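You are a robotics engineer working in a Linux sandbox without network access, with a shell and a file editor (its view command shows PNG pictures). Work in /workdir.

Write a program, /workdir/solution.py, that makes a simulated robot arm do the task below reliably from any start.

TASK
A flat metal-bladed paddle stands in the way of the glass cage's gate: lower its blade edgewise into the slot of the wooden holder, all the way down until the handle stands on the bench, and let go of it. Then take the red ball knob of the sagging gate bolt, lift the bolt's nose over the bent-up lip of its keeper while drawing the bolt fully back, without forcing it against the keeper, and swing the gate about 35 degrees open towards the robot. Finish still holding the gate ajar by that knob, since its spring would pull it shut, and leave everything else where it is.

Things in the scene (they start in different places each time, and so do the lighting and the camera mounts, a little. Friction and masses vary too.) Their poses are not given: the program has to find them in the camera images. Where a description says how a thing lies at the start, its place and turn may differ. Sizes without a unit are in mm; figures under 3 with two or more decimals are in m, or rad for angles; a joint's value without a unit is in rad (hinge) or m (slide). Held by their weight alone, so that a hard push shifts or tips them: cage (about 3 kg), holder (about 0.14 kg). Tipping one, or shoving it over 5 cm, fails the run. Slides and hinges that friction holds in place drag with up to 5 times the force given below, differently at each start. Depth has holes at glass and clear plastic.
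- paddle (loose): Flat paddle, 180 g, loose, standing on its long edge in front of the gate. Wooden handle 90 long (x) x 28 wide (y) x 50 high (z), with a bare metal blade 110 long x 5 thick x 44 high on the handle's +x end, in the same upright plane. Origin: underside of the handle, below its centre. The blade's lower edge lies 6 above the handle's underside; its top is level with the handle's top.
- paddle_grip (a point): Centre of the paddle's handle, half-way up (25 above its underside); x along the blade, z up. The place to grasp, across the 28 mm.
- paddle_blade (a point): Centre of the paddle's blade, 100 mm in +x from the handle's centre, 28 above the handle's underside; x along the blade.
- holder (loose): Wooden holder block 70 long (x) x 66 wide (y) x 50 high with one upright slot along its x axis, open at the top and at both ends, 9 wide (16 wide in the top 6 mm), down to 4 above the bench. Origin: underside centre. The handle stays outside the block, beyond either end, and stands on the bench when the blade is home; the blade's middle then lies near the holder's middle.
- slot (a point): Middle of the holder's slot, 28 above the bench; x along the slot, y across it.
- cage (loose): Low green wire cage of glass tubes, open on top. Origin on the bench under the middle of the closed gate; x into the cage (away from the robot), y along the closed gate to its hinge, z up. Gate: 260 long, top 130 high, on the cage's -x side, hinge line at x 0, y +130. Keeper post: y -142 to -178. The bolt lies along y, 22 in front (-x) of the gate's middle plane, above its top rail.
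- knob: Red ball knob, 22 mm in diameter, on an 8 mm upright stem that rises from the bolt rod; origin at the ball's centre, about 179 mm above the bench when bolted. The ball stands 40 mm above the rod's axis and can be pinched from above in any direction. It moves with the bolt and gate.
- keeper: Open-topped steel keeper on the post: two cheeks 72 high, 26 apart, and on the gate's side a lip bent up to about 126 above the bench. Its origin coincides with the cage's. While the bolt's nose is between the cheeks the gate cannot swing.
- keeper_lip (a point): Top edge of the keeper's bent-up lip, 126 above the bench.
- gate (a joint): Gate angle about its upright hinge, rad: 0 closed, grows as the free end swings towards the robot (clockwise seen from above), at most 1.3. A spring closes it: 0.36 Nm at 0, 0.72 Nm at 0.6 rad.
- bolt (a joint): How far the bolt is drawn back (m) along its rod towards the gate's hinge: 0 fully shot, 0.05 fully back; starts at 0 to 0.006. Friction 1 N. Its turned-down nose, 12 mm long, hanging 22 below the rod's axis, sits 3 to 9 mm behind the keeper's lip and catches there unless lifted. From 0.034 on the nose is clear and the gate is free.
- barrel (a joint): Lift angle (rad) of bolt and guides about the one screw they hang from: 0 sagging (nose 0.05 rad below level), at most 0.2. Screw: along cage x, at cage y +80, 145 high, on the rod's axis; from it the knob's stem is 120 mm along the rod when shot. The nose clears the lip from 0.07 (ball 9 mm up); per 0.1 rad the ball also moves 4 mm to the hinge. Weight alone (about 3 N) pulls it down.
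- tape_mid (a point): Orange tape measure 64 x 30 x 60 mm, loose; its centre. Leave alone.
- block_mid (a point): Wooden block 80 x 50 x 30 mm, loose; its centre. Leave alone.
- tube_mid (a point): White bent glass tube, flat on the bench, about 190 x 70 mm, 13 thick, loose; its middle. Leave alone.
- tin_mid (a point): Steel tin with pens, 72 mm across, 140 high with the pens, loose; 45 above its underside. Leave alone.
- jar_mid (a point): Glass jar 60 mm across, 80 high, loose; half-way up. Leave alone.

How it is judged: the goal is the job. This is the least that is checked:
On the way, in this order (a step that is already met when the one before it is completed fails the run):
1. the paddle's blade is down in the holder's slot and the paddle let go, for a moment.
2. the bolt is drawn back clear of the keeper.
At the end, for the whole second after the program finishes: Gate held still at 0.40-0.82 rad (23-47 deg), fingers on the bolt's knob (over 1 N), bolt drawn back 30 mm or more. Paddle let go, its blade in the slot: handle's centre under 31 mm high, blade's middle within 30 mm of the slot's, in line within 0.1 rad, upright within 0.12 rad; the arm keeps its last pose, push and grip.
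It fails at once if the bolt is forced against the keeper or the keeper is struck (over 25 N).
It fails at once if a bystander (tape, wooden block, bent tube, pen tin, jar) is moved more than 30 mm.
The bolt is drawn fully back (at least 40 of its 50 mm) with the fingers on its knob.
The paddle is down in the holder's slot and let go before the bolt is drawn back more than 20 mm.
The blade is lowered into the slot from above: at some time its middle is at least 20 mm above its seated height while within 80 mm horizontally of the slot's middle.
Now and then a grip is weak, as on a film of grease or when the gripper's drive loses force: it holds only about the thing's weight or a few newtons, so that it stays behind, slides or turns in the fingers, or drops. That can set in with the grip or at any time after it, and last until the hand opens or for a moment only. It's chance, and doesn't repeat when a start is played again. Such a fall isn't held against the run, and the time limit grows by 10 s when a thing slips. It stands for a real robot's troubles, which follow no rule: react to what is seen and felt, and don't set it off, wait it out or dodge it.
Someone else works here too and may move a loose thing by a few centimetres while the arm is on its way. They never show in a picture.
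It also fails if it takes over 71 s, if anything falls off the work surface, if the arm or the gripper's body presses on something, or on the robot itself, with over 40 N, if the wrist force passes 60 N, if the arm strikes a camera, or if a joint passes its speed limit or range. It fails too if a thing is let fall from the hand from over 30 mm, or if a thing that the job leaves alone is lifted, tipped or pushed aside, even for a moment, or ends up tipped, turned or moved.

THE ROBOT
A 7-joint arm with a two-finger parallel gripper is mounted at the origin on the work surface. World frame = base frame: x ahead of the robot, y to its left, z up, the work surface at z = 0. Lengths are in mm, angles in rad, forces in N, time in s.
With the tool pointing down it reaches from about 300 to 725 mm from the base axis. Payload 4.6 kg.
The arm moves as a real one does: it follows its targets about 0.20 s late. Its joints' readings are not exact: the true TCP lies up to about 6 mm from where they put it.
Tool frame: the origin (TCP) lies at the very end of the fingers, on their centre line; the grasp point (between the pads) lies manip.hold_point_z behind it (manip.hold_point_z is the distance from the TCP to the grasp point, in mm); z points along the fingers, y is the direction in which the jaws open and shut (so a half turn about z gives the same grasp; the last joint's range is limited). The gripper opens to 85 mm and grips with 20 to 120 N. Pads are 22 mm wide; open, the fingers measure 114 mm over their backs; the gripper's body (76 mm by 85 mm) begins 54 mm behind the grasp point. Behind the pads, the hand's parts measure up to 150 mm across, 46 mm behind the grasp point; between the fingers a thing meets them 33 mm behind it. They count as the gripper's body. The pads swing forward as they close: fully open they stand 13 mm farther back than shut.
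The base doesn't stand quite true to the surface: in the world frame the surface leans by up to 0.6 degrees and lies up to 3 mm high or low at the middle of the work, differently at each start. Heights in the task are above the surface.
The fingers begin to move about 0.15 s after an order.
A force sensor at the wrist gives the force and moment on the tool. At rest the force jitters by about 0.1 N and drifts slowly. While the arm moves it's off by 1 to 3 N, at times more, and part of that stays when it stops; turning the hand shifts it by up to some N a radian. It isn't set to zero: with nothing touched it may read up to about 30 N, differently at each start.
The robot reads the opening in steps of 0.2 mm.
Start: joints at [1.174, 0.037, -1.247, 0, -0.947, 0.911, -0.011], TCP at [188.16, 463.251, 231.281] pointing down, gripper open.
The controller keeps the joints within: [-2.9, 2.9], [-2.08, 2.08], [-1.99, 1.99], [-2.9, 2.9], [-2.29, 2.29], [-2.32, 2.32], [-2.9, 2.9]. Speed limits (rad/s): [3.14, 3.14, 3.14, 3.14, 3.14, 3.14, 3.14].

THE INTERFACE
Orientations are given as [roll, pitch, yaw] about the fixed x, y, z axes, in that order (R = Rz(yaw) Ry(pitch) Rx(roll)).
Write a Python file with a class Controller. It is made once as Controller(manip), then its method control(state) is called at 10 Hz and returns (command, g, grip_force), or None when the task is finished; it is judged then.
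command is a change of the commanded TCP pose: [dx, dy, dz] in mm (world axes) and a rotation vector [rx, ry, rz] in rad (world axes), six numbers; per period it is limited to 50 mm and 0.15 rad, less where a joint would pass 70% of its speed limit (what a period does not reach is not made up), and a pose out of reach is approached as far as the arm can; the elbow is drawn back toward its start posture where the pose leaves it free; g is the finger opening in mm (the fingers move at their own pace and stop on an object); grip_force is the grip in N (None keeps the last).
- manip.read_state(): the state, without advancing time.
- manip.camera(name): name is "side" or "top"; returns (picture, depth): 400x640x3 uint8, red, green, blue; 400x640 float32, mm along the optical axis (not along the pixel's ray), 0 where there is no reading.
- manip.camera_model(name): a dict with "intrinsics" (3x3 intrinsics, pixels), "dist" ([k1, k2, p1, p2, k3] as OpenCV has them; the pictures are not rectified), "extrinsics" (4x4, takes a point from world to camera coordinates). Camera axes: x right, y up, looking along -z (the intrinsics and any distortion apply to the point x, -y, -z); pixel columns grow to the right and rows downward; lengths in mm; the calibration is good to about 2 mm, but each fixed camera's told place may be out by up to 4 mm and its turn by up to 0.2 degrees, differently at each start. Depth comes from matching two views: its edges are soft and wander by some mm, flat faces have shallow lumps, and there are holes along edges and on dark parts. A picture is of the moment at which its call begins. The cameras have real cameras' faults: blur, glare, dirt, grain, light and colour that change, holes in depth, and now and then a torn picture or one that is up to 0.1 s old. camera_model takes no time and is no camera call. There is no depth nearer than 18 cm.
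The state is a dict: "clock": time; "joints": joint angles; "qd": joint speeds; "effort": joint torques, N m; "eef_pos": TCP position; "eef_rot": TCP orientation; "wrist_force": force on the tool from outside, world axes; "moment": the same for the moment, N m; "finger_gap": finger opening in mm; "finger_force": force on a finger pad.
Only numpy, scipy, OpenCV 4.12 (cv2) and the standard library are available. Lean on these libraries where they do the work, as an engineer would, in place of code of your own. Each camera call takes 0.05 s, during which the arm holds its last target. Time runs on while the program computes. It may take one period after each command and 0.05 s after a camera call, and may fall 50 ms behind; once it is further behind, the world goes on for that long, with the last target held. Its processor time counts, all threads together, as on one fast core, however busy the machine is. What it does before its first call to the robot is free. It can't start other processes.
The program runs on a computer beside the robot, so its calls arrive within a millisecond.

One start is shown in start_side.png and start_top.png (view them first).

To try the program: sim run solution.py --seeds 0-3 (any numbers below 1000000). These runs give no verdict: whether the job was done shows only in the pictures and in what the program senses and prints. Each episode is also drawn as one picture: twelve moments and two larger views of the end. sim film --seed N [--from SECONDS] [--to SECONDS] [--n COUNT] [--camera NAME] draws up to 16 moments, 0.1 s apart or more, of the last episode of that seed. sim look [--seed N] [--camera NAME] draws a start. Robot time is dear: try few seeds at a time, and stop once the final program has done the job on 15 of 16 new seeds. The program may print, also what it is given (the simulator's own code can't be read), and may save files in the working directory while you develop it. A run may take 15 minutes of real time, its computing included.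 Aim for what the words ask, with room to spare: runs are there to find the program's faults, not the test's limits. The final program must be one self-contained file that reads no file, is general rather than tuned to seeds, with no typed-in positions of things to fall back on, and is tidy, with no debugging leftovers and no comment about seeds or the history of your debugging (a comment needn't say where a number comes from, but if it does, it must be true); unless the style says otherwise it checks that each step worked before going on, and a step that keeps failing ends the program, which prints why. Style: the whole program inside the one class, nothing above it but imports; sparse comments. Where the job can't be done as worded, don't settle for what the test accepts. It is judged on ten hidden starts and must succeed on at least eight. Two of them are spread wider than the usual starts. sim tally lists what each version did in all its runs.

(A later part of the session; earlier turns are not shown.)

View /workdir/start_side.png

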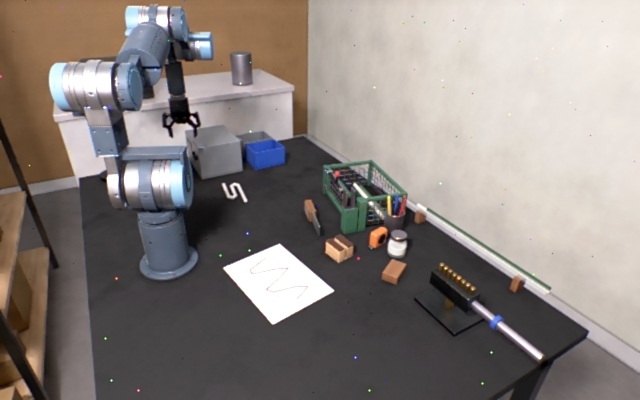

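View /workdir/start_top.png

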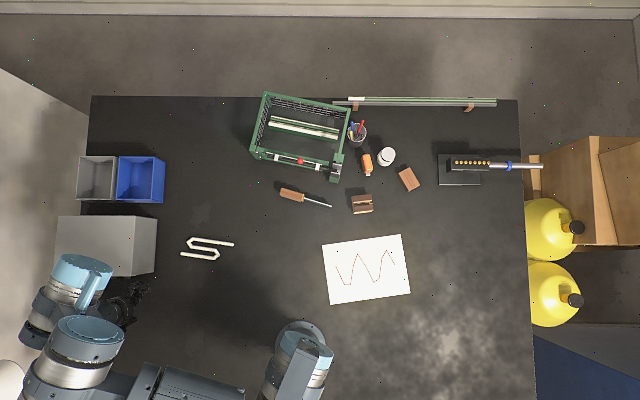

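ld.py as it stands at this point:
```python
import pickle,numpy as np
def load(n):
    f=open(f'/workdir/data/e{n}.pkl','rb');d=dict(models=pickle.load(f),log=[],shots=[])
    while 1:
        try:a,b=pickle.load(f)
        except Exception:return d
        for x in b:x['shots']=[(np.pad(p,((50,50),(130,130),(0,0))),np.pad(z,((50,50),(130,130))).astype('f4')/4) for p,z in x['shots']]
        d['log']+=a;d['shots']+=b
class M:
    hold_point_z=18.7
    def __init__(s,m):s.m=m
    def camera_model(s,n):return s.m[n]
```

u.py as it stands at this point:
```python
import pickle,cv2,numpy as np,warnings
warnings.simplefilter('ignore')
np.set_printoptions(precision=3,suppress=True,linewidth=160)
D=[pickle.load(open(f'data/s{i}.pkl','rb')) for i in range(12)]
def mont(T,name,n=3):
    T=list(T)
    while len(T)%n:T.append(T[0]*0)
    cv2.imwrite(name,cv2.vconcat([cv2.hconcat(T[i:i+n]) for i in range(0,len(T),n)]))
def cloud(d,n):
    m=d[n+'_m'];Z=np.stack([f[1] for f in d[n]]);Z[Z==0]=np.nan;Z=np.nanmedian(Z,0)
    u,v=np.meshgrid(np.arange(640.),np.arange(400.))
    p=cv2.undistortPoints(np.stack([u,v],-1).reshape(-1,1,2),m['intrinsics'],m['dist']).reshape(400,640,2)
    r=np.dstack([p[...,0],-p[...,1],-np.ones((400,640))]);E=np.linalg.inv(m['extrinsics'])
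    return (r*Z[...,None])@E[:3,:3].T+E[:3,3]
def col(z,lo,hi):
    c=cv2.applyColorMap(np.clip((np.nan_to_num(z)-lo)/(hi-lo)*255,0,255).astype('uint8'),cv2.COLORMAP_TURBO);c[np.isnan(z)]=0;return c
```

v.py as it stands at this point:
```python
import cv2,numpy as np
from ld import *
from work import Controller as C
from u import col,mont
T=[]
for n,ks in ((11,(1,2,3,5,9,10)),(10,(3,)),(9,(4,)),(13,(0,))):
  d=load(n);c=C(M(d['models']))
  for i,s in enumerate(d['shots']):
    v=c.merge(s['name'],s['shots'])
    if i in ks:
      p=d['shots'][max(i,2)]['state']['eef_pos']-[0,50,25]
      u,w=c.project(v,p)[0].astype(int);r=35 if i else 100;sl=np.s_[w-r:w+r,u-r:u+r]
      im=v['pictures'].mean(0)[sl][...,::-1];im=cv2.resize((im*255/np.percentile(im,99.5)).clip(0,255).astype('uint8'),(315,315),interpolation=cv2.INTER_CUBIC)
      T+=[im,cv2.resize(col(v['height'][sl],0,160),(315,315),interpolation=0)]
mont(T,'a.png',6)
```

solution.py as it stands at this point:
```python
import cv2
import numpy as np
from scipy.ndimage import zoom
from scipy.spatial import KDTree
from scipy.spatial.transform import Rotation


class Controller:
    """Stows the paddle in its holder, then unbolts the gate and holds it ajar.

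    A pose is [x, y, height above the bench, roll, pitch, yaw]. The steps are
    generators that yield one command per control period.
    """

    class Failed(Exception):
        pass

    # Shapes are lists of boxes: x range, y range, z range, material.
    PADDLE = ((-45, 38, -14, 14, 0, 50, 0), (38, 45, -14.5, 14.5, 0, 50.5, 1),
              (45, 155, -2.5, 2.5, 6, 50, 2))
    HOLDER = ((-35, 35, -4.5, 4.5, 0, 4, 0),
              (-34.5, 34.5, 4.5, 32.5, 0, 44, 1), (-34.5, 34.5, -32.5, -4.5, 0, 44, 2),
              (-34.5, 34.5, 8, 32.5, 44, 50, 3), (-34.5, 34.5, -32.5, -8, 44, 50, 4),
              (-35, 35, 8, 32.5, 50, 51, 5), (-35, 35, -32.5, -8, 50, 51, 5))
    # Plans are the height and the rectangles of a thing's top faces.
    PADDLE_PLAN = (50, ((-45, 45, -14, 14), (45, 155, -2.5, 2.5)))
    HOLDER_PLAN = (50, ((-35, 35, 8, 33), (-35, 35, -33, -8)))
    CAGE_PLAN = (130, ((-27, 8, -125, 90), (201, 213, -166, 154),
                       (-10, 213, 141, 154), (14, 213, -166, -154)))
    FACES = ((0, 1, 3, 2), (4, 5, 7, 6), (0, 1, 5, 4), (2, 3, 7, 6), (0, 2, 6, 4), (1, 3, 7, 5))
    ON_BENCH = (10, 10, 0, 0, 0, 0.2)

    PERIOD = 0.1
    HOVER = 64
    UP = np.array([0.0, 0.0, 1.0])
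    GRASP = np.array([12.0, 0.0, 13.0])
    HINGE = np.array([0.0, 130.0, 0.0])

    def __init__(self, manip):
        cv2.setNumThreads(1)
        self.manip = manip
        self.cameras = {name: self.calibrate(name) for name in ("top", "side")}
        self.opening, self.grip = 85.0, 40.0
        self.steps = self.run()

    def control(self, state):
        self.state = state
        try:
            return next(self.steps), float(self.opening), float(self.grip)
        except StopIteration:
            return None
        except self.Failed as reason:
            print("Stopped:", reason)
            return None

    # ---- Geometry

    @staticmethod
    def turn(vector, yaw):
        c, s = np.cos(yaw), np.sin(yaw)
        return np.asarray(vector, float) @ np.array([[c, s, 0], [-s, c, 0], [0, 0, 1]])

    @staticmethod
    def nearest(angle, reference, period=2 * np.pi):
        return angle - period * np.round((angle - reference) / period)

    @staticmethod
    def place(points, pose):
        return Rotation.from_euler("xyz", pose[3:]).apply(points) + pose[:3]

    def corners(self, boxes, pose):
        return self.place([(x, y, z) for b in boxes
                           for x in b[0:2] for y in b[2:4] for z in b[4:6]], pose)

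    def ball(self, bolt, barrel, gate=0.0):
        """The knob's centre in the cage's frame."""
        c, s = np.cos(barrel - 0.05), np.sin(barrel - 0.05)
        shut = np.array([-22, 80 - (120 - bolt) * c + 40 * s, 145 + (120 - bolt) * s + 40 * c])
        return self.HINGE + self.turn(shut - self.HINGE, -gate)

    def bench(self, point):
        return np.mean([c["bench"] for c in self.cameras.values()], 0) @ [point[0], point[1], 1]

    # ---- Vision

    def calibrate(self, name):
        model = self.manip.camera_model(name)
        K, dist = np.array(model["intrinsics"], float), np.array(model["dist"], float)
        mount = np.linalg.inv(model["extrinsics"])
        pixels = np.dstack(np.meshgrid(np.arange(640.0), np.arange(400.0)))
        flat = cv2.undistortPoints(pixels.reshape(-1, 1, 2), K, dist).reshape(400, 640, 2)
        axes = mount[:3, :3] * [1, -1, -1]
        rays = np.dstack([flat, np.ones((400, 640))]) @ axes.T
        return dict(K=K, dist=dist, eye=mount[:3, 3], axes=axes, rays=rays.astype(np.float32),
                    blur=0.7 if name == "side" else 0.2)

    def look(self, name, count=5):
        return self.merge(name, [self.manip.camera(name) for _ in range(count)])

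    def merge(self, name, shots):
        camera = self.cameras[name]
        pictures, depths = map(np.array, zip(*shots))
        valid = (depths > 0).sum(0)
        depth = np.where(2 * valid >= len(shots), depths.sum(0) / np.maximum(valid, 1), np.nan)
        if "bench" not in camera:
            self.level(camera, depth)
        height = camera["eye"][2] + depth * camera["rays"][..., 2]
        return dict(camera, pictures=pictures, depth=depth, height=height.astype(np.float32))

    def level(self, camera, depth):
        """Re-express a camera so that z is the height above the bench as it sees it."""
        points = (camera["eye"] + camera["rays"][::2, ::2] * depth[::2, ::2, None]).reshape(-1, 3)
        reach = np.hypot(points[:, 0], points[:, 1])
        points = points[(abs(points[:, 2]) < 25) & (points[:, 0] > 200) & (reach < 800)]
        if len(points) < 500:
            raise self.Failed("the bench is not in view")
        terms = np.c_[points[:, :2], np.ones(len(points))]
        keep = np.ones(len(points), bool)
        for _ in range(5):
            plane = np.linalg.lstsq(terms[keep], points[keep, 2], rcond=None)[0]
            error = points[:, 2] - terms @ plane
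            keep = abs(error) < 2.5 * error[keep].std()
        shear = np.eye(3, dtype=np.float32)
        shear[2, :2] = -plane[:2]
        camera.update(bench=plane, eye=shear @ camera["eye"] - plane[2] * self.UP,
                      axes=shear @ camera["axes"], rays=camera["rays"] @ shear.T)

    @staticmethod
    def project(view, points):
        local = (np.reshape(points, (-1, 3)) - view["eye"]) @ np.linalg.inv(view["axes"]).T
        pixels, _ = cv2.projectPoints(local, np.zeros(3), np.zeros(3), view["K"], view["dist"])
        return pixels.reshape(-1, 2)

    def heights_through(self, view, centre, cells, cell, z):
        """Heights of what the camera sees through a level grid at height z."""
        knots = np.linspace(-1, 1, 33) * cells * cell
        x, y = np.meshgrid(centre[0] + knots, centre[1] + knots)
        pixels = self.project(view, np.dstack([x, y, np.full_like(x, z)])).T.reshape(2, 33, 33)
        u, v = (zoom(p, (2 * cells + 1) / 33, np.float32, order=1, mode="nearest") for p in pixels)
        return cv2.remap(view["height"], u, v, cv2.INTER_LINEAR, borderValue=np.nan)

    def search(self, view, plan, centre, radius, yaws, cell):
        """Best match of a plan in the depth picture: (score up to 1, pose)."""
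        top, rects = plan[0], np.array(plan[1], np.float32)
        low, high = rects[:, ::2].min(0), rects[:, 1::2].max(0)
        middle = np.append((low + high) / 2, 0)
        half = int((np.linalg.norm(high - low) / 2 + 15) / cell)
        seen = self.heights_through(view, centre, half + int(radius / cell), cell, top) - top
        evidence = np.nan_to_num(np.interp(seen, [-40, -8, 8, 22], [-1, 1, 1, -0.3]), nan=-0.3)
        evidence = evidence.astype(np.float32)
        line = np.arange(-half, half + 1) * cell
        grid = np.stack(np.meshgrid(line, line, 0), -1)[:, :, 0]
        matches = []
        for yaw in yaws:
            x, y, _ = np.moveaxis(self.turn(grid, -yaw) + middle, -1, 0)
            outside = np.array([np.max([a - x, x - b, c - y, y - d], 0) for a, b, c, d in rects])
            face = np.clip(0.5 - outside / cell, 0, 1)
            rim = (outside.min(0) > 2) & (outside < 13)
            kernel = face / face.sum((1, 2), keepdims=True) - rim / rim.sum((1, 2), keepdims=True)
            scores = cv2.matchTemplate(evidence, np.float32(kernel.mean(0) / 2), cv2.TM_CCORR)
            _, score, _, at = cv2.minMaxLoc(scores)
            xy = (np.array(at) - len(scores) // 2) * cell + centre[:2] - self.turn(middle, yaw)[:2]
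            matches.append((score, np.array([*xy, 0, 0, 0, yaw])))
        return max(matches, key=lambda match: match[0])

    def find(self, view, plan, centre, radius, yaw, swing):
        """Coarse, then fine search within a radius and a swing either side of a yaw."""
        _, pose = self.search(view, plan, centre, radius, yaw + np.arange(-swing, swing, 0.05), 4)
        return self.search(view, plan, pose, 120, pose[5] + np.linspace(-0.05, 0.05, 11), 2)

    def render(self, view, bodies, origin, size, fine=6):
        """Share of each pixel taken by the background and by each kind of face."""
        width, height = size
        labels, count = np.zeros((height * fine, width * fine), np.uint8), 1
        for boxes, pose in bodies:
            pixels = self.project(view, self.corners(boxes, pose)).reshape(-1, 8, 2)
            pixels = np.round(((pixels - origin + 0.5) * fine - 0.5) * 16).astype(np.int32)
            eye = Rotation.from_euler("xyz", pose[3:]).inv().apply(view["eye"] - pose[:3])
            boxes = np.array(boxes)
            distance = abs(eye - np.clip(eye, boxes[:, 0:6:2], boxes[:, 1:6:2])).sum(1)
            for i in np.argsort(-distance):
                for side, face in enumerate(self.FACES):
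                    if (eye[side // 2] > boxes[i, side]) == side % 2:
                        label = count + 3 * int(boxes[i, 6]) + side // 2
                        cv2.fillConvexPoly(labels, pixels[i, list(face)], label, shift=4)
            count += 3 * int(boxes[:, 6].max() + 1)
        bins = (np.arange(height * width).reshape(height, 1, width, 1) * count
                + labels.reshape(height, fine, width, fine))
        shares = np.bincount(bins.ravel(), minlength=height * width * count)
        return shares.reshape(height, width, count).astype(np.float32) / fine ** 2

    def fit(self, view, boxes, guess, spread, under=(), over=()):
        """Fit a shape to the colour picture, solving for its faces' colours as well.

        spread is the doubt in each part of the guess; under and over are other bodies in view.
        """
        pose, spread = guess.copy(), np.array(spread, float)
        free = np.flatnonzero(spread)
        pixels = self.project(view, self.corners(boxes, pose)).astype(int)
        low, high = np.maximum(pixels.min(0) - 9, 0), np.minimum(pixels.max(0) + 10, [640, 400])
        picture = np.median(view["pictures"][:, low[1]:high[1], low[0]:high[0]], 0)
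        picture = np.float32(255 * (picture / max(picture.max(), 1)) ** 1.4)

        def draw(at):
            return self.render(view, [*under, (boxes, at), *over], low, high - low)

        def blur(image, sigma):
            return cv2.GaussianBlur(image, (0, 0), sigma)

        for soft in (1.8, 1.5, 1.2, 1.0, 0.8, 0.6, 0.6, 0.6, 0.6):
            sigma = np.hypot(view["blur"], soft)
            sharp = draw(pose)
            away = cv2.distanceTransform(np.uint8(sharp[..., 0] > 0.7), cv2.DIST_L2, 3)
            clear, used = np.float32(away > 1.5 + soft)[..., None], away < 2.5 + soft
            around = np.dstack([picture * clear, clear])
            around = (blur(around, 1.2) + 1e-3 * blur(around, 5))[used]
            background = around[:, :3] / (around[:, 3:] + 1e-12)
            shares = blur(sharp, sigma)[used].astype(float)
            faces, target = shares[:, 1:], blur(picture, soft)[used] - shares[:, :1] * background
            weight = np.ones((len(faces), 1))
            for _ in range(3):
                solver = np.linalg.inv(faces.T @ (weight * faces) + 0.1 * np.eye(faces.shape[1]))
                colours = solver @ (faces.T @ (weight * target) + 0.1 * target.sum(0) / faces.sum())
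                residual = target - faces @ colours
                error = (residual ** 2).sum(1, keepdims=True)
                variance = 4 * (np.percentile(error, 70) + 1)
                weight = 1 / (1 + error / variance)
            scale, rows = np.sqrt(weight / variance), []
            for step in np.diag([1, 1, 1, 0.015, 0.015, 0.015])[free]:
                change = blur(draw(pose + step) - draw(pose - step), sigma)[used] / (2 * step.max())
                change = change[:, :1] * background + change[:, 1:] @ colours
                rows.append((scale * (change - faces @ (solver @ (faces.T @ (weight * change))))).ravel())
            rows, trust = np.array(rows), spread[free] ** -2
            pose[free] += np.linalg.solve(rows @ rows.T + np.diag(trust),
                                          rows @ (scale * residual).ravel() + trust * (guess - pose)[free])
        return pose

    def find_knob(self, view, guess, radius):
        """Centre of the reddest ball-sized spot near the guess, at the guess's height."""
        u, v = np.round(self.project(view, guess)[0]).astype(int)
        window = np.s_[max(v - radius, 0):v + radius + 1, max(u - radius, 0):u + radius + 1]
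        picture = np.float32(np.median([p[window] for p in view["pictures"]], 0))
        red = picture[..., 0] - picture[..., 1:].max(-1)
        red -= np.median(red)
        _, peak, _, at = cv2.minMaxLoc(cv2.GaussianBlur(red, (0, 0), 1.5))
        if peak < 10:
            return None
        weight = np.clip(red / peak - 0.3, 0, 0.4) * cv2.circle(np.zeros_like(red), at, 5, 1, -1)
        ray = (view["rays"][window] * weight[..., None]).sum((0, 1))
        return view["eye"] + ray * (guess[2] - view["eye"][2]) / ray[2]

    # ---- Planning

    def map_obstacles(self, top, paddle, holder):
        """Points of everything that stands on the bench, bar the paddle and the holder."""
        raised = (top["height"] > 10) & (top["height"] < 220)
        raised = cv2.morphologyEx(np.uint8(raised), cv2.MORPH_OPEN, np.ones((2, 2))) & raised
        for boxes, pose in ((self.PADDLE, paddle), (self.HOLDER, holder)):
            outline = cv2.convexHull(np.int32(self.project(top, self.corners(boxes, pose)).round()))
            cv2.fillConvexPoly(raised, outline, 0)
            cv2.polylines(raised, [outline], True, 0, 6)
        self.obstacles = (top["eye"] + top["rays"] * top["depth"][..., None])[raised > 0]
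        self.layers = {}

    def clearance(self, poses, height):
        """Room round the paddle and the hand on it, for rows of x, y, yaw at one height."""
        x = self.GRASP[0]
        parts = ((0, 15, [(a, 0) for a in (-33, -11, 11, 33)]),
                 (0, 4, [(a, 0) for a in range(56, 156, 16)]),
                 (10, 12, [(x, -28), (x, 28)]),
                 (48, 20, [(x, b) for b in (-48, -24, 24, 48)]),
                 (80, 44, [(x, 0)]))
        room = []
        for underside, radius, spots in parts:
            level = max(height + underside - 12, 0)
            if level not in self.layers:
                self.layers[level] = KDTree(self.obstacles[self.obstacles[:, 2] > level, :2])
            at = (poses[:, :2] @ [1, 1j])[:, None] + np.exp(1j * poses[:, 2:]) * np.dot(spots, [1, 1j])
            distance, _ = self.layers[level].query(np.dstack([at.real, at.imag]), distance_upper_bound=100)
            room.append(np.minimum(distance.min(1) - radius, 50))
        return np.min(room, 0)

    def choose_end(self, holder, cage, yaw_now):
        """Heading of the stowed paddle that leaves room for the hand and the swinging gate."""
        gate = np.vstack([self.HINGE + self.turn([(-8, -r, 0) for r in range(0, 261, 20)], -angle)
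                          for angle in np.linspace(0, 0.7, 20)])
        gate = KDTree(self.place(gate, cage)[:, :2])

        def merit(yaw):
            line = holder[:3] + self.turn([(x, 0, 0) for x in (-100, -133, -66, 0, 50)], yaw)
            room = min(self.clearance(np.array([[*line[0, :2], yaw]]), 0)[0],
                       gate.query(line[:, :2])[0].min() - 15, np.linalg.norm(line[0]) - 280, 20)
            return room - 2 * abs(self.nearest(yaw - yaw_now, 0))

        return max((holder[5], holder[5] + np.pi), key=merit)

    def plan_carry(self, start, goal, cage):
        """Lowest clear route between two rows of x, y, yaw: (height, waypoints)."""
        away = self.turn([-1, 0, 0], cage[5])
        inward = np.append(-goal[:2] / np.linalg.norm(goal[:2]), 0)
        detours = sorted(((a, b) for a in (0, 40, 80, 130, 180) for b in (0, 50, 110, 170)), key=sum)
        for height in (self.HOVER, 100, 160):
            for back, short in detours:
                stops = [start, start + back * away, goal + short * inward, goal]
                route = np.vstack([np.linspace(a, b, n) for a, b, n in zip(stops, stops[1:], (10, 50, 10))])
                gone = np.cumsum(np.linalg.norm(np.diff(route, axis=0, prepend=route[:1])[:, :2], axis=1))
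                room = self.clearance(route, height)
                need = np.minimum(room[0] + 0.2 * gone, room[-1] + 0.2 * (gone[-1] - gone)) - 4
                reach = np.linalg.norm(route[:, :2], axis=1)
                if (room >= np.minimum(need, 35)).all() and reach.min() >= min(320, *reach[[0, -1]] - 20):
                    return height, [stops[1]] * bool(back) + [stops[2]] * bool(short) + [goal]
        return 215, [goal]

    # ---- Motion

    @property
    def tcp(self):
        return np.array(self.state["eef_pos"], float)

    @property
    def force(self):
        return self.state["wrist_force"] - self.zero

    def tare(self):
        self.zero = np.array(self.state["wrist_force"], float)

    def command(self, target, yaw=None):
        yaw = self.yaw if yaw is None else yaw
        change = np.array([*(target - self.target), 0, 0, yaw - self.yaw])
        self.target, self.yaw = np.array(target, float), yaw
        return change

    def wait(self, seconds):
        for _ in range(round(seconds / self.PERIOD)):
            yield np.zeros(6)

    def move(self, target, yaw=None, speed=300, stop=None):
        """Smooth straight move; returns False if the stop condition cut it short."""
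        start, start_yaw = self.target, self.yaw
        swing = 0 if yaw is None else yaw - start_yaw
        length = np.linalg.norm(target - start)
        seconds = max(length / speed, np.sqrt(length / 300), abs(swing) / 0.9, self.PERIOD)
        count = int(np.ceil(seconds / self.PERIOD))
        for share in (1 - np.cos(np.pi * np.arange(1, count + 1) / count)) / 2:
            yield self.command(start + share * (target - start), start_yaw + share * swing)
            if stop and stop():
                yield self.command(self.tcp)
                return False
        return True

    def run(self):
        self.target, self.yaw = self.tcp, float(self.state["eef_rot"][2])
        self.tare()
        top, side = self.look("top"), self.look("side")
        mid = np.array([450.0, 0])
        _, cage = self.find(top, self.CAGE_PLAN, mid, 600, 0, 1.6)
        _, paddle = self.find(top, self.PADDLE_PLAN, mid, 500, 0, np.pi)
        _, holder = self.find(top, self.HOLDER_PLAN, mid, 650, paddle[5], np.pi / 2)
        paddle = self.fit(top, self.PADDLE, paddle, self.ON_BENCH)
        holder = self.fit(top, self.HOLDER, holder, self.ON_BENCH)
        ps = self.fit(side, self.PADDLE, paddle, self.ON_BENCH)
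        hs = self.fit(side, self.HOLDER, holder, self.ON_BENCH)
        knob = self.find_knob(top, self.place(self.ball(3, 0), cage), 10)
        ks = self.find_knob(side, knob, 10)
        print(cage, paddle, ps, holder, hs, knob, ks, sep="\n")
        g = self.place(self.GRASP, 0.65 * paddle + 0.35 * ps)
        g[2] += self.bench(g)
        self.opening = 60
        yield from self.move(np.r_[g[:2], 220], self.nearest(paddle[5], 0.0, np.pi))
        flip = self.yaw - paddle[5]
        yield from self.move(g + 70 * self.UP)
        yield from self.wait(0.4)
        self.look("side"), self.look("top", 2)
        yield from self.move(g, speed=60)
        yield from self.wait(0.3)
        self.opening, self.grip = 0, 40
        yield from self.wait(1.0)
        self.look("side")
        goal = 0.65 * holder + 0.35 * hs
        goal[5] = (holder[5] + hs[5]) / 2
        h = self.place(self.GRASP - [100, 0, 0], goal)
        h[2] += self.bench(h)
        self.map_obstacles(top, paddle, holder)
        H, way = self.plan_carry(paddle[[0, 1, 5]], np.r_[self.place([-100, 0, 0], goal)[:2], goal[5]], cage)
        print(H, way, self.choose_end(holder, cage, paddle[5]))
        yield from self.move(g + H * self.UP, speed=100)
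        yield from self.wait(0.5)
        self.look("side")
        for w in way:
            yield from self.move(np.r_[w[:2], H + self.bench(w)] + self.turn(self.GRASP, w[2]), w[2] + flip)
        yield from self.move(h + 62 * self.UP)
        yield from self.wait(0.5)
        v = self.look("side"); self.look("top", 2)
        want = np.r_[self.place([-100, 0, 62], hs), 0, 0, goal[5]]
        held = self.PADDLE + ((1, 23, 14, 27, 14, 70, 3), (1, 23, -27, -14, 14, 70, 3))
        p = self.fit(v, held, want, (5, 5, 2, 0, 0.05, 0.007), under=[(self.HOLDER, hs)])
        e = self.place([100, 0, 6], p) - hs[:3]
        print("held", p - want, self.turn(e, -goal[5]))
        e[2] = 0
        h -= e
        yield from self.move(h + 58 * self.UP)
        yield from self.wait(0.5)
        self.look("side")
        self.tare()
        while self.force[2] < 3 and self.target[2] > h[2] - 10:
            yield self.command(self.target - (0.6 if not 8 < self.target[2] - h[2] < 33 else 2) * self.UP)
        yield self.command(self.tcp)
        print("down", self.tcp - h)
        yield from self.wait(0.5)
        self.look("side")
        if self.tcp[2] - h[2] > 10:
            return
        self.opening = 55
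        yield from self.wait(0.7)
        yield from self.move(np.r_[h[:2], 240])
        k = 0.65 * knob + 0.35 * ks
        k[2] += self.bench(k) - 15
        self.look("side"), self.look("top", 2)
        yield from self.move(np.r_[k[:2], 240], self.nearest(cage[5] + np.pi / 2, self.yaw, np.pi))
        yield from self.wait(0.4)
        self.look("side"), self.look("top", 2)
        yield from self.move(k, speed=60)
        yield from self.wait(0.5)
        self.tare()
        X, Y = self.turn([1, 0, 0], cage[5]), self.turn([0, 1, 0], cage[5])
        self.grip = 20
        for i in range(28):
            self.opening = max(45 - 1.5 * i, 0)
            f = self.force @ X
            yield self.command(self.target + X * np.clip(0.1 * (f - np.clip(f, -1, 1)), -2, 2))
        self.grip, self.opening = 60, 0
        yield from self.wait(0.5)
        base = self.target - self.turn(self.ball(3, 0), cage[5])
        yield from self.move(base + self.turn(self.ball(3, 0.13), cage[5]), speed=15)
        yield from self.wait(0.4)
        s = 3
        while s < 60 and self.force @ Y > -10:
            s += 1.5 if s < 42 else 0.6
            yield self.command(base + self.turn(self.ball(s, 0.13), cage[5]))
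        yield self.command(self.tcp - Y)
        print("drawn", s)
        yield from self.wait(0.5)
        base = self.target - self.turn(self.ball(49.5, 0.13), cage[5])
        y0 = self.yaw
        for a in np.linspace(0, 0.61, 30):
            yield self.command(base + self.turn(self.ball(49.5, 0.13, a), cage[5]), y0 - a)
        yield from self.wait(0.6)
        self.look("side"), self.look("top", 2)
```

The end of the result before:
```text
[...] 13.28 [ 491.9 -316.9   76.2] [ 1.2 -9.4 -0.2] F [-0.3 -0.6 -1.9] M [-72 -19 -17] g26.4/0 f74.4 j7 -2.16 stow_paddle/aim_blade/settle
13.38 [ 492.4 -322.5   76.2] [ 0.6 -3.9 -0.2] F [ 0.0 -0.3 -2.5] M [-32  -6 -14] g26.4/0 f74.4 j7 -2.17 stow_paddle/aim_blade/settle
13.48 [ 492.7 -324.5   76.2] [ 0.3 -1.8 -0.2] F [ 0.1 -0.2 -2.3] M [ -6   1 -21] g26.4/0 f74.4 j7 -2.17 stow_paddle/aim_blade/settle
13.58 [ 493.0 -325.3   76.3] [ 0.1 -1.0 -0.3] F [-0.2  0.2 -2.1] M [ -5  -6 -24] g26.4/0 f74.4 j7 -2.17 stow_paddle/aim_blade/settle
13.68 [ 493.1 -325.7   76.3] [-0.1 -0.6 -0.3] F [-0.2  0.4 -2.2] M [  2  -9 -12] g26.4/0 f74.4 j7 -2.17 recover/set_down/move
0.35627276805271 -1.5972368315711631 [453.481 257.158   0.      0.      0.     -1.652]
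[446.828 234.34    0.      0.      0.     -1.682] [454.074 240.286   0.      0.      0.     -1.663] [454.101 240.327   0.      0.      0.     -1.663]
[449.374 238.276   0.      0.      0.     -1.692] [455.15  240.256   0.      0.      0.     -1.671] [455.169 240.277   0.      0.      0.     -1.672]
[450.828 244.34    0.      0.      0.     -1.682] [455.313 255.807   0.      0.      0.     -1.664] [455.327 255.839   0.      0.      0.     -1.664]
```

```bash
cd /workdir; cp work.py work1.py; cat > ed.py <<'E'
import re
class Ed:
    def __init__(s):s.s=open('work.py').read()
    def sub(s,name,new):
        m=re.search(r'    def %s\(.*?(?=\n    (def |@|# ----)|\Z)'%name,s.s,re.S);s.s=s.s[:m.start()]+new+s.s[m.end()+(not new):]
    def rep(s,a,b):
        assert a in s.s,a
        s.s=s.s.replace(a,b)
    def save(s):open('work.py','w').write(s.s)
E
python3 - <<'E'
from ed import Ed
e=Ed()
e.rep('''        pass

''','''        pass

    class Slipped(Failed):
        pass

''')
e.rep("    # Plans are the height and the rectangles of a thing's top faces.","    # Plans: a thing's height, the drop that counts as a miss, the rectangles of its top faces.")
e.rep("PADDLE_PLAN = (50, (","PADDLE_PLAN = (50, 40, (");e.rep("HOLDER_PLAN = (50, (","HOLDER_PLAN = (50, 20, (");e.rep("CAGE_PLAN = (130, (","CAGE_PLAN = (130, 40, (");e.rep("                       (-11, 212","                           (-11, 212")
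e.rep("top, rects = plan[0], np.array(plan[1], np.float32)","top, drop, rects = plan[0], plan[1], np.array(plan[2], np.float32)")
e.rep('''        evidence = np.nan_to_num(np.interp(seen, [-40, -8, 8, 22], [-1, 1, 1, -0.3]), nan=-0.3)
        evidence = evidence.astype(np.float32)
''','''        evidence = np.float32(np.nan_to_num(np.interp(seen, [-drop, -7, 8, 22], [-1, 1, 1, 0])))
''')
e.sub('support','')
e.sub('survey','''    def survey(self):
        """Find everything with both cameras while the arm is out of the way.

        world holds the best estimate of each thing, seen where the side camera puts it.
        """
        top, side = self.look("top"), self.look("side")
        ahead = np.array([450.0, 0.0])
        self.cage = self.locate("cage", top, self.CAGE_PLAN, 0.35, ahead, 600, 0, np.pi / 2)
        found = dict(knob=self.find_knob(top, self.place(self.ball(25, 0), self.cage), 15))
        self.seen["knob"] = self.find_knob(side, found["knob"], 8)
        self.bolt = np.clip((self.unplace(found["knob"], self.cage) - self.ball(0, 0))[1], 0, 50)
        if not self.paddle_stowed:
            if self.world:
                bare = dict(top, height=np.where(self.clutter, np.float32(0), top["height"]))
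                last = self.world["holder"]
                holder = self.locate("holder", top, self.HOLDER_PLAN, 0.25, last, 80, last[5], 0.6)
                paddle = self.locate("upright paddle", bare, self.PADDLE_PLAN, 0.5, ahead, 600, 0, np.pi)
            else:
                front = self.place([-120, 0, 0], self.cage)
                holder = self.locate("holder", top, self.HOLDER_PLAN, 0.45, ahead, 650, 0, np.pi / 2)
                paddle = self.locate("paddle", top, self.PADDLE_PLAN, 0.45, front, 200, 0, np.pi)
            paddle = self.fit(top, self.PADDLE, paddle, self.ON_BENCH, under=[(self.HOLDER, holder)])
            holder = self.fit(top, self.HOLDER, holder, self.ON_BENCH, over=[(self.PADDLE, paddle)])
            found.update(paddle=paddle, holder=holder)
            for name, boxes in (("paddle", self.PADDLE), ("holder", self.HOLDER)):
                self.seen[name] = self.fit(side, boxes, found[name], (5, 5, 0, 0, 0, 0.03))
            self.reference = side["height"]
            self.map_obstacles(top, paddle, holder)
            #D print(paddle[[0, 1, 5]], holder[[0, 1, 5]], (self.seen['holder'] - holder)[[0, 1, 5]], end='')
        self.world.update({name: 0.6 * found[name] + 0.4 * self.seen[name] for name in found})
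        #D print(' survey', round(self.bolt, 1), self.cage[[0, 1, 5]])
''')
e.sub('follow','''    def moved(self, side, boxes, pose):
        """Whether the side camera's heights round a thing have changed since it was found."""
        outline = cv2.convexHull(np.int32(self.project(side, self.corners(boxes, pose)).round()))
        near = cv2.dilate(cv2.fillConvexPoly(np.zeros((400, 640), np.uint8), outline, 1), np.ones((7, 7)))
        hidden = ~(np.maximum(side["height"], self.reference) < 60)
        hidden = cv2.dilate(np.uint8(hidden), np.ones((5, 5)))
        changed = abs(side["height"] - self.reference)[near > hidden] > 12
        #D print(' changed', changed.sum(), len(changed), end=';')
        return changed.sum() > 0.04 * len(changed)

    def sight_holder(self, side, paddle):
        """The holder's pose in the side camera's depth picture, with the paddle near it."""
        last = self.seen["holder"]
        low = (side["points"][:, 2] < 56) & (self.unplace(side["points"], paddle)[:, 0] > 50 - 2 * paddle[2])
        pose = self.locate("holder", side, self.HOLDER_PLAN, 0.15, last, 70, last[5], 0.5)
        for reach in (25, 10):
            pose = self.align(side, self.HOLDER_HULL, pose, self.ON_BENCH, reach, low)
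        return pose

    def sight_blade(self, side, expected):
        """The held paddle's pose in the side camera's depth picture; it must not have slipped."""
        local = self.unplace(side["points"], expected)
        blade = (abs(local - [115, 0, 35]) < [60, 18, 40]).all(1)
        free = self.align(side, self.BLADE_HULL, expected, (6, 6, 10, 0, 0.2, 0), 25, blade)
        sag = (self.place([100, 0, 28], expected) - self.place([100, 0, 28], free))[2]
        #D print(' sag', round(sag, 1), round(free[4], 3), blade.sum(), end=';')
        if blade.sum() < 15 or abs(sag) > 11 or abs(free[4]) > 0.14:
            raise self.Slipped("the paddle has shifted in the fingers")
        return self.align(side, self.BLADE_HULL, expected, (6, 6, 0, 0, 0, 0), 18, blade)
''')
e.rep("PADDLE_HULL = ((-45, 45, -14, 14, 0, 50), (45, 155, -2.5, 2.5, 6, 50))","BLADE_HULL = ((45, 155, -2.5, 2.5, 6, 50),)")
e.rep("        self.world = {}\n","        self.world, self.seen, self.paddle_stowed = {}, {}, False\n")
e.rep("abs(across) < 6 and abs(skew) < 0.09 and paddle[2] < 5","abs(across) < 10 and abs(skew) < 0.15")
e.sub('choose_end','''    def choose_end(self, yaw_now):
        """Heading of the stowed paddle that leaves room for the hand and the swinging gate."""
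        holder = self.world["holder"]
        gate = np.vstack([self.HINGE + self.turn([(-8, -r, 0) for r in range(0, 261, 20)], -angle)
                          for angle in np.linspace(0, self.AJAR + 0.05, 20)])
        gate = KDTree(self.place(gate, self.cage)[:, :2])

        def merit(yaw):
            line = holder[:3] + self.turn([(x, 0, 0) for x in (-100, -133, -66, 0, 50)], yaw)
            room = min(self.clearance(np.array([[*line[0, :2], yaw]]), 0)[0],
                       gate.query(line[:, :2])[0].min() - 17, np.linalg.norm(line[0]) - 280)
            #D print(' room', round(room), end=';')
            return min(room, 12) - 2 * abs(yaw - yaw_now)

        return max((self.nearest(holder[5] + end, yaw_now) for end in (0, np.pi)), key=merit)
''')
e.sub('plan_carry','''    def plan_carry(self, start, goal):
        """Low, clear route between two rows of x, y, yaw: (height, waypoints short of the holder)."""
        away = self.turn([-1, 0, 0], self.cage[5])
        approaches = [(-140, 0)] + [(x, side * y) for side in (1, -1)
                                    for x, y in ((-120, 50), (-70, 85), (0, 85), (0, 170))]
        routes = [np.array([start, start + back * away, goal + self.turn([x, y, 0], goal[2]), goal])
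                  for back in (0, 40, 80, 130, 180) for x, y in approaches]
        routes.sort(key=lambda stops: np.linalg.norm(np.diff(stops[:, :2], axis=0), axis=1).sum())
        for height in (self.HOVER, 105, 165):
            best = (8, None)
            for stops in routes:
                route = np.vstack([np.linspace(*leg) for leg in zip(stops, stops[1:], (8, 40, 12))])
                gone = np.r_[0, np.cumsum(np.linalg.norm(np.diff(route[:, :2], axis=0), axis=1))]
                reach = np.linalg.norm(route[:, :2], axis=1)
                if reach.min() < min(310, *reach[[0, -1]] - 15) or reach.max() > max(700, *reach[[0, -1]]):
                    continue
                # Either end may be a tight spot, so long as the route leads out of it.
                room = self.clearance(route, height)
                tight = room < np.minimum(room[0] + 0.2 * gone, room[-1] + 0.2 * (gone[-1] - gone)) - 4
                margin = room[tight].min(initial=30)
                if margin > best[0] + 2:
                    best = (margin, stops)
                if best[0] >= 28:
                    break
            if best[1] is not None:
                return height, best[1][1:3]
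        return 215, routes[0][1:3]
''')
e.rep("(0, 15, [(a, 0)","(-15, 15, [(a, 0)");e.rep("(0, 4, [(a, 0)","(-15, 4, [(a, 0)")
e.sub('check_paddle','''    def in_hand(self):
        """x, y, yaw and height of the paddle as the hand was told to hold it."""
        yaw = self.yaw - self.twist
        paddle = np.append((self.target - self.turn(self.GRASP, yaw))[:2], yaw)
        return paddle, self.target[2] - self.hand_on(paddle, 0)[2]

    def in_view(self):
        """The pose at which the side camera should see the held paddle."""
        (x, y, yaw), height = self.in_hand()
        shift = self.seen["holder"] - self.world["holder"]
        return np.array([x + shift[0], y + shift[1], height, 0, 0, yaw])

    def check_paddle(self):
        if not 22 < self.state["finger_gap"] < 32:
            raise self.Failed("the paddle is not between the fingers")

    def check_grip(self):
        if self.state["finger_force"] < 0.5 * self.grip:
            raise self.Slipped("the grip has gone weak")

    def shift_paddle(self, paddle, height, speed, *checks):
        yield from self.move(self.hand_on(paddle, height), paddle[2] + self.twist, speed, 10,
                             (self.check_paddle, *checks))
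''')
e.sub('pick_paddle','''    def pick_paddle(self):
        paddle, holder = self.world["paddle"][[0, 1, 5]], self.world["holder"]
        self.twist = self.wrist_yaw((paddle, paddle[2]), (holder, self.choose_end(paddle[2]))) - paddle[2]
        self.opening = 56
        yield from self.travel(self.hand_on(paddle, 0), paddle[2] + self.twist)
        yield from self.move(self.hand_on(paddle, 60), speed=200, limit=10)
        yield from self.settle()
        side = self.look("side")
        self.check_cage(side)
        if self.moved(side, self.PADDLE, self.seen["paddle"]):
            raise self.Failed("the paddle has been moved")
        yield from self.tare()
        yield from self.move(self.hand_on(paddle, 26), speed=30, limit=4)
        yield from self.grasp_paddle(paddle)

    def grasp_paddle(self, paddle):
        yield from self.move(self.hand_on(paddle, 0), speed=60, limit=5)
        yield from self.settle()
        yield from self.pinch(28, 70)
        self.check_paddle()

    def set_down(self):
        """Stand the held paddle on the nearest free piece of bench."""
        (here, height), holder = self.in_hand(), self.world["holder"]
        spots = here + [self.turn([r, 0, 0], a) for r in range(0, 200, 20) for a in np.arange(0, 6.2, 0.4)]
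        gap = self.turn((holder[:3] - spots) * [1, 1, 0], -here[2])
        gap = np.hypot(gap[:, 0] - np.clip(gap[:, 0], -45, 155), gap[:, 1]) - 60
        reach = 220 - abs(np.linalg.norm(spots[:, :2], axis=1) - 505)
        spot = spots[np.argmax(np.min([self.clearance(spots, 0), gap, reach], 0).clip(max=10))]
        if (spot != here).any():
            if height > 12 or gap[0] < 0:
                height = max(height, self.HOVER + 10)
                yield from self.shift_paddle(here, height, 70)
            yield from self.shift_paddle(spot, height, 120)
        for level, speed in ((40, 50), (-6, 11)):
            if (yield from self.probe(-self.UP, self.in_hand()[1] - level, speed, 3, [self.check_paddle])):
                break

    def regrip_paddle(self):
        yield self.command(self.tcp + 0.6 * (self.target - self.tcp) * [1, 1, 0])
        if self.in_hand()[1] < 25 and self.stowed(self.in_view(), self.seen["holder"]):
            # Resting on the holder, it needs a sound grip before it can be lifted clear.
            yield from self.release(40)
            yield from self.pinch(28, 70)
        yield from self.set_down()
        yield from self.release(46)
        yield from self.tare()
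        yield from self.grasp_paddle(self.in_hand()[0])
''')
e.sub('carry_paddle','''    def carry_paddle(self):
        """Bring the paddle close to the holder and see that it will pass over it."""
        start, holder = self.in_hand()[0], self.world["holder"]
        self.heading = self.nearest(self.choose_end(start[2]), np.arctan2(holder[1], holder[0]) - self.twist)
        height, stops = self.plan_carry(start, self.seat(holder))
        #D print(' carry', height, stops.round(1).ravel())
        yield from self.shift_paddle(start, height, 80, self.check_grip)
        for stop in stops:
            yield from self.shift_paddle(stop, height, 250, self.check_grip)
        yield from self.settle()
        self.sight_blade(self.look("side", 3), self.in_view())
''')
a=e.s.index("    def sight_holder(self, side, held)");b=e.s.index("    def aim_blade");e.s=e.s[:a]+e.s[b:]
e.sub('aim_blade','''    def aim_blade(self):
        """Line the blade up with the slot as the side camera sees them both."""
        for attempt in range(4):
            seat = self.seat(self.world["holder"])
            yield from self.shift_paddle(seat, self.in_hand()[1], 200, self.check_grip)
            yield from self.shift_paddle(seat, self.HOVER, 120)
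            yield from self.settle()
            side, expected, holder = self.look("side"), self.in_view(), self.seen["holder"]
            solid = self.sight_holder(side, expected)
            moved = self.moved(side, self.HOLDER, holder) and np.linalg.norm((solid - holder)[:2]) > 5
            if moved or attempt:
                holder = self.fit(side, self.HOLDER, solid, (3, 3, 0, 0, 0, 0.05), over=[(self.HELD, expected)])
                #D print(' follow', (holder - self.seen['holder'])[[0, 1, 5]], (solid - holder)[[0, 1, 5]])
                self.world["holder"] += holder - self.seen["holder"]
                self.seen["holder"], self.reference = holder, side["height"]
            if not moved:
                break
            if abs(self.choose_end(seat[2]) - seat[2]) > np.pi / 2:
                yield from self.carry_paddle()
        else:
            raise self.Failed("the holder does not keep still")
        blade = self.sight_blade(side, expected)
        held = self.fit(side, self.HELD, blade, (6, 6, 0, 0, 0, 0), under=[(self.HOLDER, holder)])
        # Depth and colour each give the handle's place relative to the holder.
        offset = (blade - solid + held - holder)[:2] / 2
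        #D print(' miss', *[self.turn(b[:3], -seat[2])[:2] + [100, 0] for b in (blade - solid, held - holder)])
        #D self.shots[-1].update(holder=holder, wanted=expected, world=self.world['holder'])
        seat = self.seat(np.r_[seat[:2] - offset, self.world["holder"][2:]])
        yield from self.shift_paddle(seat, self.HOVER - 10, 60)
        yield from self.settle()
''')
e.rep("limit=15, check=None","limit=15, checks=()");e.rep("threshold, check=None","threshold, checks=()")
e.rep("            if check:\n","            for check in checks:\n")
e.rep('''            if not (yield from self.probe(-self.UP, self.target[2] - floor - 29, 10, 2, self.check_paddle)):''','''            if not (yield from self.lower_blade(29, 10)):''')
e.rep('''        landed = yield from self.probe(-self.UP, self.target[2] - floor - 5, 22, 4, self.check_paddle)
        if not landed:
            landed = yield from self.probe(-self.UP, 14, 6, 4, self.check_paddle)
''','''        landed = (yield from self.lower_blade(5, 14)) or (yield from self.lower_blade(-8, 5))
''')
e.rep('''        if not landed or self.tcp[2] - floor > 14:
            raise self.Failed("the handle does not come down on the bench")''','''        if not landed or self.in_hand()[1] > 14:
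            raise self.Slipped("the handle does not come down on the bench")''')
e.rep("aim, floor = self.target, self.bench(self.target) + self.GRASP[2]","aim = self.target\n        #D floor = self.bench(self.target) + self.GRASP[2]")
e.rep("    def insert_blade(",'''    def lower_blade(self, height, speed):
        return (yield from self.probe(-self.UP, self.in_hand()[1] - height, speed, 2.5, [self.check_paddle]))

    def insert_blade(''')
e.sub('stow_paddle','''    def check_stowed(self, expected):
        side = self.look("side")
        holder = self.sight_holder(side, expected)
        paddle = self.fit(side, self.PADDLE[:2], expected, (5, 5, 0, 0, 0, 0), over=[(self.HOLDER, holder)])
        local = self.unplace(side["points"], paddle)
        handle, proud = ((abs(local - middle) < size).all(1).sum()
                         for middle, size in (((0, 0, 48), (45, 18, 9)), ((100, 0, 95), (60, 15, 32))))
        #D print(' handle', handle, 'proud', proud, end=';')
        if handle < 20 or proud > 8 or not self.stowed(paddle, holder):
            raise self.Failed("the paddle does not stand in the slot")

    def stow_paddle(self):
        yield from self.pick_paddle()
        self.holding = True
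        for tries_left in (2, 1, 0):
            try:
                yield from self.carry_paddle()
                yield from self.aim_blade()
                yield from self.insert_blade()
                break
            except self.Slipped as reason:
                if not tries_left:
                    raise
                print(f"Gripping again at {self.state['clock']:.1f} s: {reason}")
                yield from self.regrip_paddle()
        self.holding = False
        expected = self.in_view() * [1, 1, 0, 0, 0, 1]
        yield from self.release(46)
        yield from self.move(self.above(self.target, self.CRUISE))
        self.check_stowed(expected)
''')
e.rep("14, 12, self.check_knob)","14, 12, [self.check_knob, self.check_grip])")
e.rep('''            bolt += 2.0 if 16 < bolt < 41 else 0.7
            origin += inward * (self.give() @ inward)
            yield self.command(origin + self.turn(self.ball(bolt, self.LIFT), yaw))
            self.check_knob()
''','''            bolt += 1.7 if 23 < bolt < 42 else 0.8
            origin += inward * (self.give() @ inward)
            yield self.command(origin + self.turn(self.ball(bolt, self.LIFT), yaw))
            self.check_knob()
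            self.check_grip()
''')
e.rep("    def swing_gate(self):","    def swing_gate(self, path):")
e.rep('''            yield self.command(origin + self.turn(self.ball(50, 0, gate), yaw), tool_yaw - gate)
''','''            path.append((origin + self.turn(self.ball(50, 0, gate), yaw), tool_yaw - gate))
            yield self.command(*path[-1])
''')
e.rep('''        self.check_knob()
        #D print(' ajar\'''','''        self.check_knob()
        self.check_grip()
        #D print(' ajar\'''')
e.sub('open_gate','''    def open_gate(self):
        yield from self.take_knob()
        yield from self.draw_bolt()
        path = []
        try:
            yield from self.swing_gate(path)
        except self.Failed:
            # Shut the gate by hand, so that it does not slam when the knob is let go.
            while path and self.state["finger_gap"] > 14:
                yield self.command(*path.pop())
            yield from self.wait(0.2)
            raise
''')
a=e.s.rindex("    def set_down");b=e.s.index("    def recover");e.s=e.s[:a]+e.s[b:]
e.rep('''                yield from self.stow_paddle()
''','''                if not (self.paddle_stowed or self.stowed(self.world["paddle"], self.world["holder"])):
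                    yield from self.stow_paddle()
                self.paddle_stowed = True
''')
e.save()
E
cat > v.py <<'E'
import re,numpy as np
from ld import *
from u import D
exec(re.sub(r'#D ','',open('work.py').read()));C=Controller
for n in range(1,14):
    d=load(n);c=C(M(d['models']));L=d['log'];print('\n==',n,'weak',[round(l['clock'],1) for k,l in zip(L,L[1:]) if l['opening']==0 and k['finger_force']>40>l['finger_force']])
    it=iter(d['shots']);c.look=lambda n,k=5:c.merge(n,next(it)['shots']);c.survey()
    for s in it:
        if s['name']=='top':
            if n not in(2,11):break
            continue
        v=c.merge('side',s['shots']);p=s['state']['eef_pos']
        if s['state']['finger_gap']>50 and p[2]<100 and p[1]>0:print(' P',c.moved(v,c.PADDLE,c.seen['paddle']))
        elif s['state']['finger_gap']<30 and p[1]<-80 and p[2]<100:
            h=c.seen['holder'];e=np.r_[p[:2],64,0,0,c.nearest(s['state']['eef_rot'][2],-1.57,np.pi)];e[:2]+=(h-c.world['holder'])[:2]-c.turn([20,0,0],e[5])[:2]
            print(' H',c.moved(v,c.HOLDER,h),(c.sight_holder(v,e)-h)[[0,1,5]],end='')
            try:print((c.sight_blade(v,e)-e)[:2])
            except c.Failed as x:print(x)
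E
python3 v.py
```

```text

== 1 weak []
 locate cage 0.64; locate holder 0.82; locate paddle 0.76;[455.498 239.282  -1.62 ] [ 467.612 -448.383   -1.547] [ 4.764 -7.429  0.026] survey 4.0 [585.774 256.464   0.009]
 changed 0 441; P False
 changed 0 735; locate holder 0.5; H False [ 1.212  0.259 -0.011] sag 2.5 -0.011 286;[1.925 1.442]

== 2 weak []
 locate cage 0.61; locate holder 0.86; locate paddle 0.81;[477.703  37.069  -1.502] [ 420.935 -417.979    1.344] [-2.575  2.162 -0.008] survey 1.5 [585.471  46.321   0.069]
 changed 0 583; P False
 changed 0 564; P False
 changed 0 588; P False
 changed 0 517; P False
 changed 0 659; P False
 changed 0 538; P False
 changed 305 892; locate holder 0.61; H True [18.542 -9.338 -0.021] sag 3.6 0.04 107;[ 8.001 -0.683]
 changed 338 978; locate holder 0.63; H True [17.949 -9.854 -0.002] sag 3.9 0.015 133;[ 7.299 -0.683]

== 3 weak []
 locate cage 0.59; locate holder 0.81; locate paddle 0.75;[493.643 123.837  -1.252] [ 563.432 -402.691   -1.56 ] [ 0.136  4.197 -0.001] survey 4.0 [604.102 207.193   0.529]
 changed 0 640; P False
 changed 300 722; locate holder 0.53; H True [-9.379 21.16  -0.014] sag 1.2 0.075 225;[4.692 0.832]
 changed 311 741; locate holder 0.57; H True [-8.748 21.611 -0.034] sag 1.0 0.018 231;[4.869 1.883]

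== 4 weak []
 locate cage 0.57; locate holder 0.76; locate paddle 0.8;[473.641 194.951  -1.446] [ 495.237 -238.068    1.559] [ 0.229 -2.72   0.017] survey 5.7 [581.128 252.657   0.319]
 changed 0 432; P False
 changed 0 484; P False
 changed 0 722; locate holder 0.56; H False [ 1.567  2.628 -0.061] sag 4.6 -0.019 127;[ 0.221 -0.   ]

== 5 weak []
 locate cage 0.61; locate holder 0.76; locate paddle 0.77;[417.574 195.989  -1.491] [ 359.177 -252.411    1.36 ] [-1.981 -1.67   0.003] survey 3.4 [541.835 259.981   0.349]
 changed 0 568; P False
 changed 0 765; locate holder 0.63; H False [ 0.23  -0.538 -0.025] sag 5.9 0.021 71;[4.051 2.511]

== 6 weak []
 locate cage 0.62; locate holder 0.78; locate paddle 0.59;[417.8    65.686  -1.564] [ 492.492 -450.644   -1.283] [2.564 3.605 0.008] survey 4.5 [525.52   74.63    0.109]
 changed 0 219; P False
 changed 0 728; locate holder 0.52; H False [ 2.315  1.938 -0.032] sag 1.0 0.03 324;[2.116 2.078]

== 7 weak []
 locate cage 0.58; locate holder 0.83; locate paddle 0.8;[447.867 286.588  -1.329] [ 602.838 -270.799    1.385] [-4.11   5.206  0.021] survey 2.3 [577.482 271.243   0.059]
 changed 0 617; P False
 changed 0 656; locate holder 0.52; H False [ 2.863 -2.617  0.01 ] sag 4.7 0.051 118;[ 1.619 -0.272]
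 changed 0 686; locate holder 0.54; H False [ 2.384 -2.083  0.023] sag 3.8 0.059 117;[ 1.26 -0.24]

== 8 weak []
 locate cage 0.58; locate holder 0.79; locate paddle 0.74;[492.746 131.103  -1.32 ] [ 406.247 -312.327    1.379] [-2.113 -4.682 -0.01 ] survey 0.0 [591.128 186.657   0.319]
 changed 0 669; P False
 changed 198 739; locate holder 0.56; H True [11.365 10.127  0.015] sag 3.3 0.012 89;[ 3.709 -0.532]
 changed 234 793; locate holder 0.65; H True [10.008 10.533  0.001] sag 3.1 0.049 92;[ 4.272 -0.545]

== 9 weak []
 locate cage 0.57; locate holder 0.85; locate paddle 0.84;[513.935 140.524  -0.932] [ 404.804 -377.387    1.211] [-8.031  1.964  0.03 ] survey 3.6 [630.169 162.013   0.389]
 changed 0 845; P False
 changed 429 827; locate holder 0.74; H True [-20.32  -10.781  -0.03 ] sag 6.9 0.045 64;[5.868 3.355]
 changed 343 689; locate holder 0.65; H True [-19.744 -11.407  -0.036] sag 6.3 0.045 54;[ 4.146 -1.09 ]

== 10 weak []
 locate cage 0.62; locate holder 0.79; locate paddle 0.74;[521.215  92.243  -1.463] [ 451.337 -231.413    1.444] [-0.77   6.89  -0.027] survey 8.0 [648.528 115.348  -0.091]
 changed 0 550; P False
 changed 0 608; locate holder 0.55; H False [ 4.248 -3.646 -0.02 ] sag 6.4 0.05 95;[3.531 4.184]

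== 11 weak [9.3]
 locate cage 0.62; locate holder 0.79; locate paddle 0.74;[450.5   254.641  -1.673] [ 492.028 -405.79    -1.576] [ 4.002 -1.128  0.033] survey 3.0 [587.73  246.176   0.129]
 changed 0 487; P False
 changed 0 484; P False
 changed 0 520; P False
 changed 0 828; locate holder 0.44; H False [ 2.086  1.424 -0.014] sag 11.1 0.089 222;the paddle has shifted in the fingers
 changed 0 882; locate holder 0.5; H False [1.676 0.882 0.001] sag 5.1 -0.004 210;[-0.093 -0.001]
 changed 0 783; locate holder 0.51; H False [ 1.582  1.213 -0.006] sag 3.4 -0.021 217;[ 0.363 -0.004]
 changed 0 849; locate holder 0.5; H False [ 1.459  1.423 -0.019] sag 4.7 -0.015 212;[1.381 4.042]

== 12 weak []
 locate cage 0.64; locate holder 0.83; locate paddle 0.74;[474.212 201.465  -1.774] [ 512.329 -319.974   -1.538] [-1.889  5.838  0.032] survey 6.2 [601.631 237.699   0.039]
 changed 0 319; P False
 changed 0 697; locate holder 0.48; H False [ 2.363 -0.073 -0.077] sag 2.3 0.004 223;[0.499 3.803]

== 13 weak []
 locate cage 0.59; locate holder 0.84; locate paddle 0.7;[517.162 144.499  -2.014] [ 590.247 -202.066   -1.31 ] [-3.503  1.367 -0.015] survey 6.2 [649.213  98.974  -0.131]
 changed 0 299; P False
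 changed 222 422; locate holder 0.53; H True [-14.419 -26.682   0.016] sag 3.8 0.005 202;[3.31  2.937]
 changed 264 438; locate holder 0.51; H True [-14.212 -26.421   0.002] sag 5.0 0.001 247;[1.132 0.589]
```

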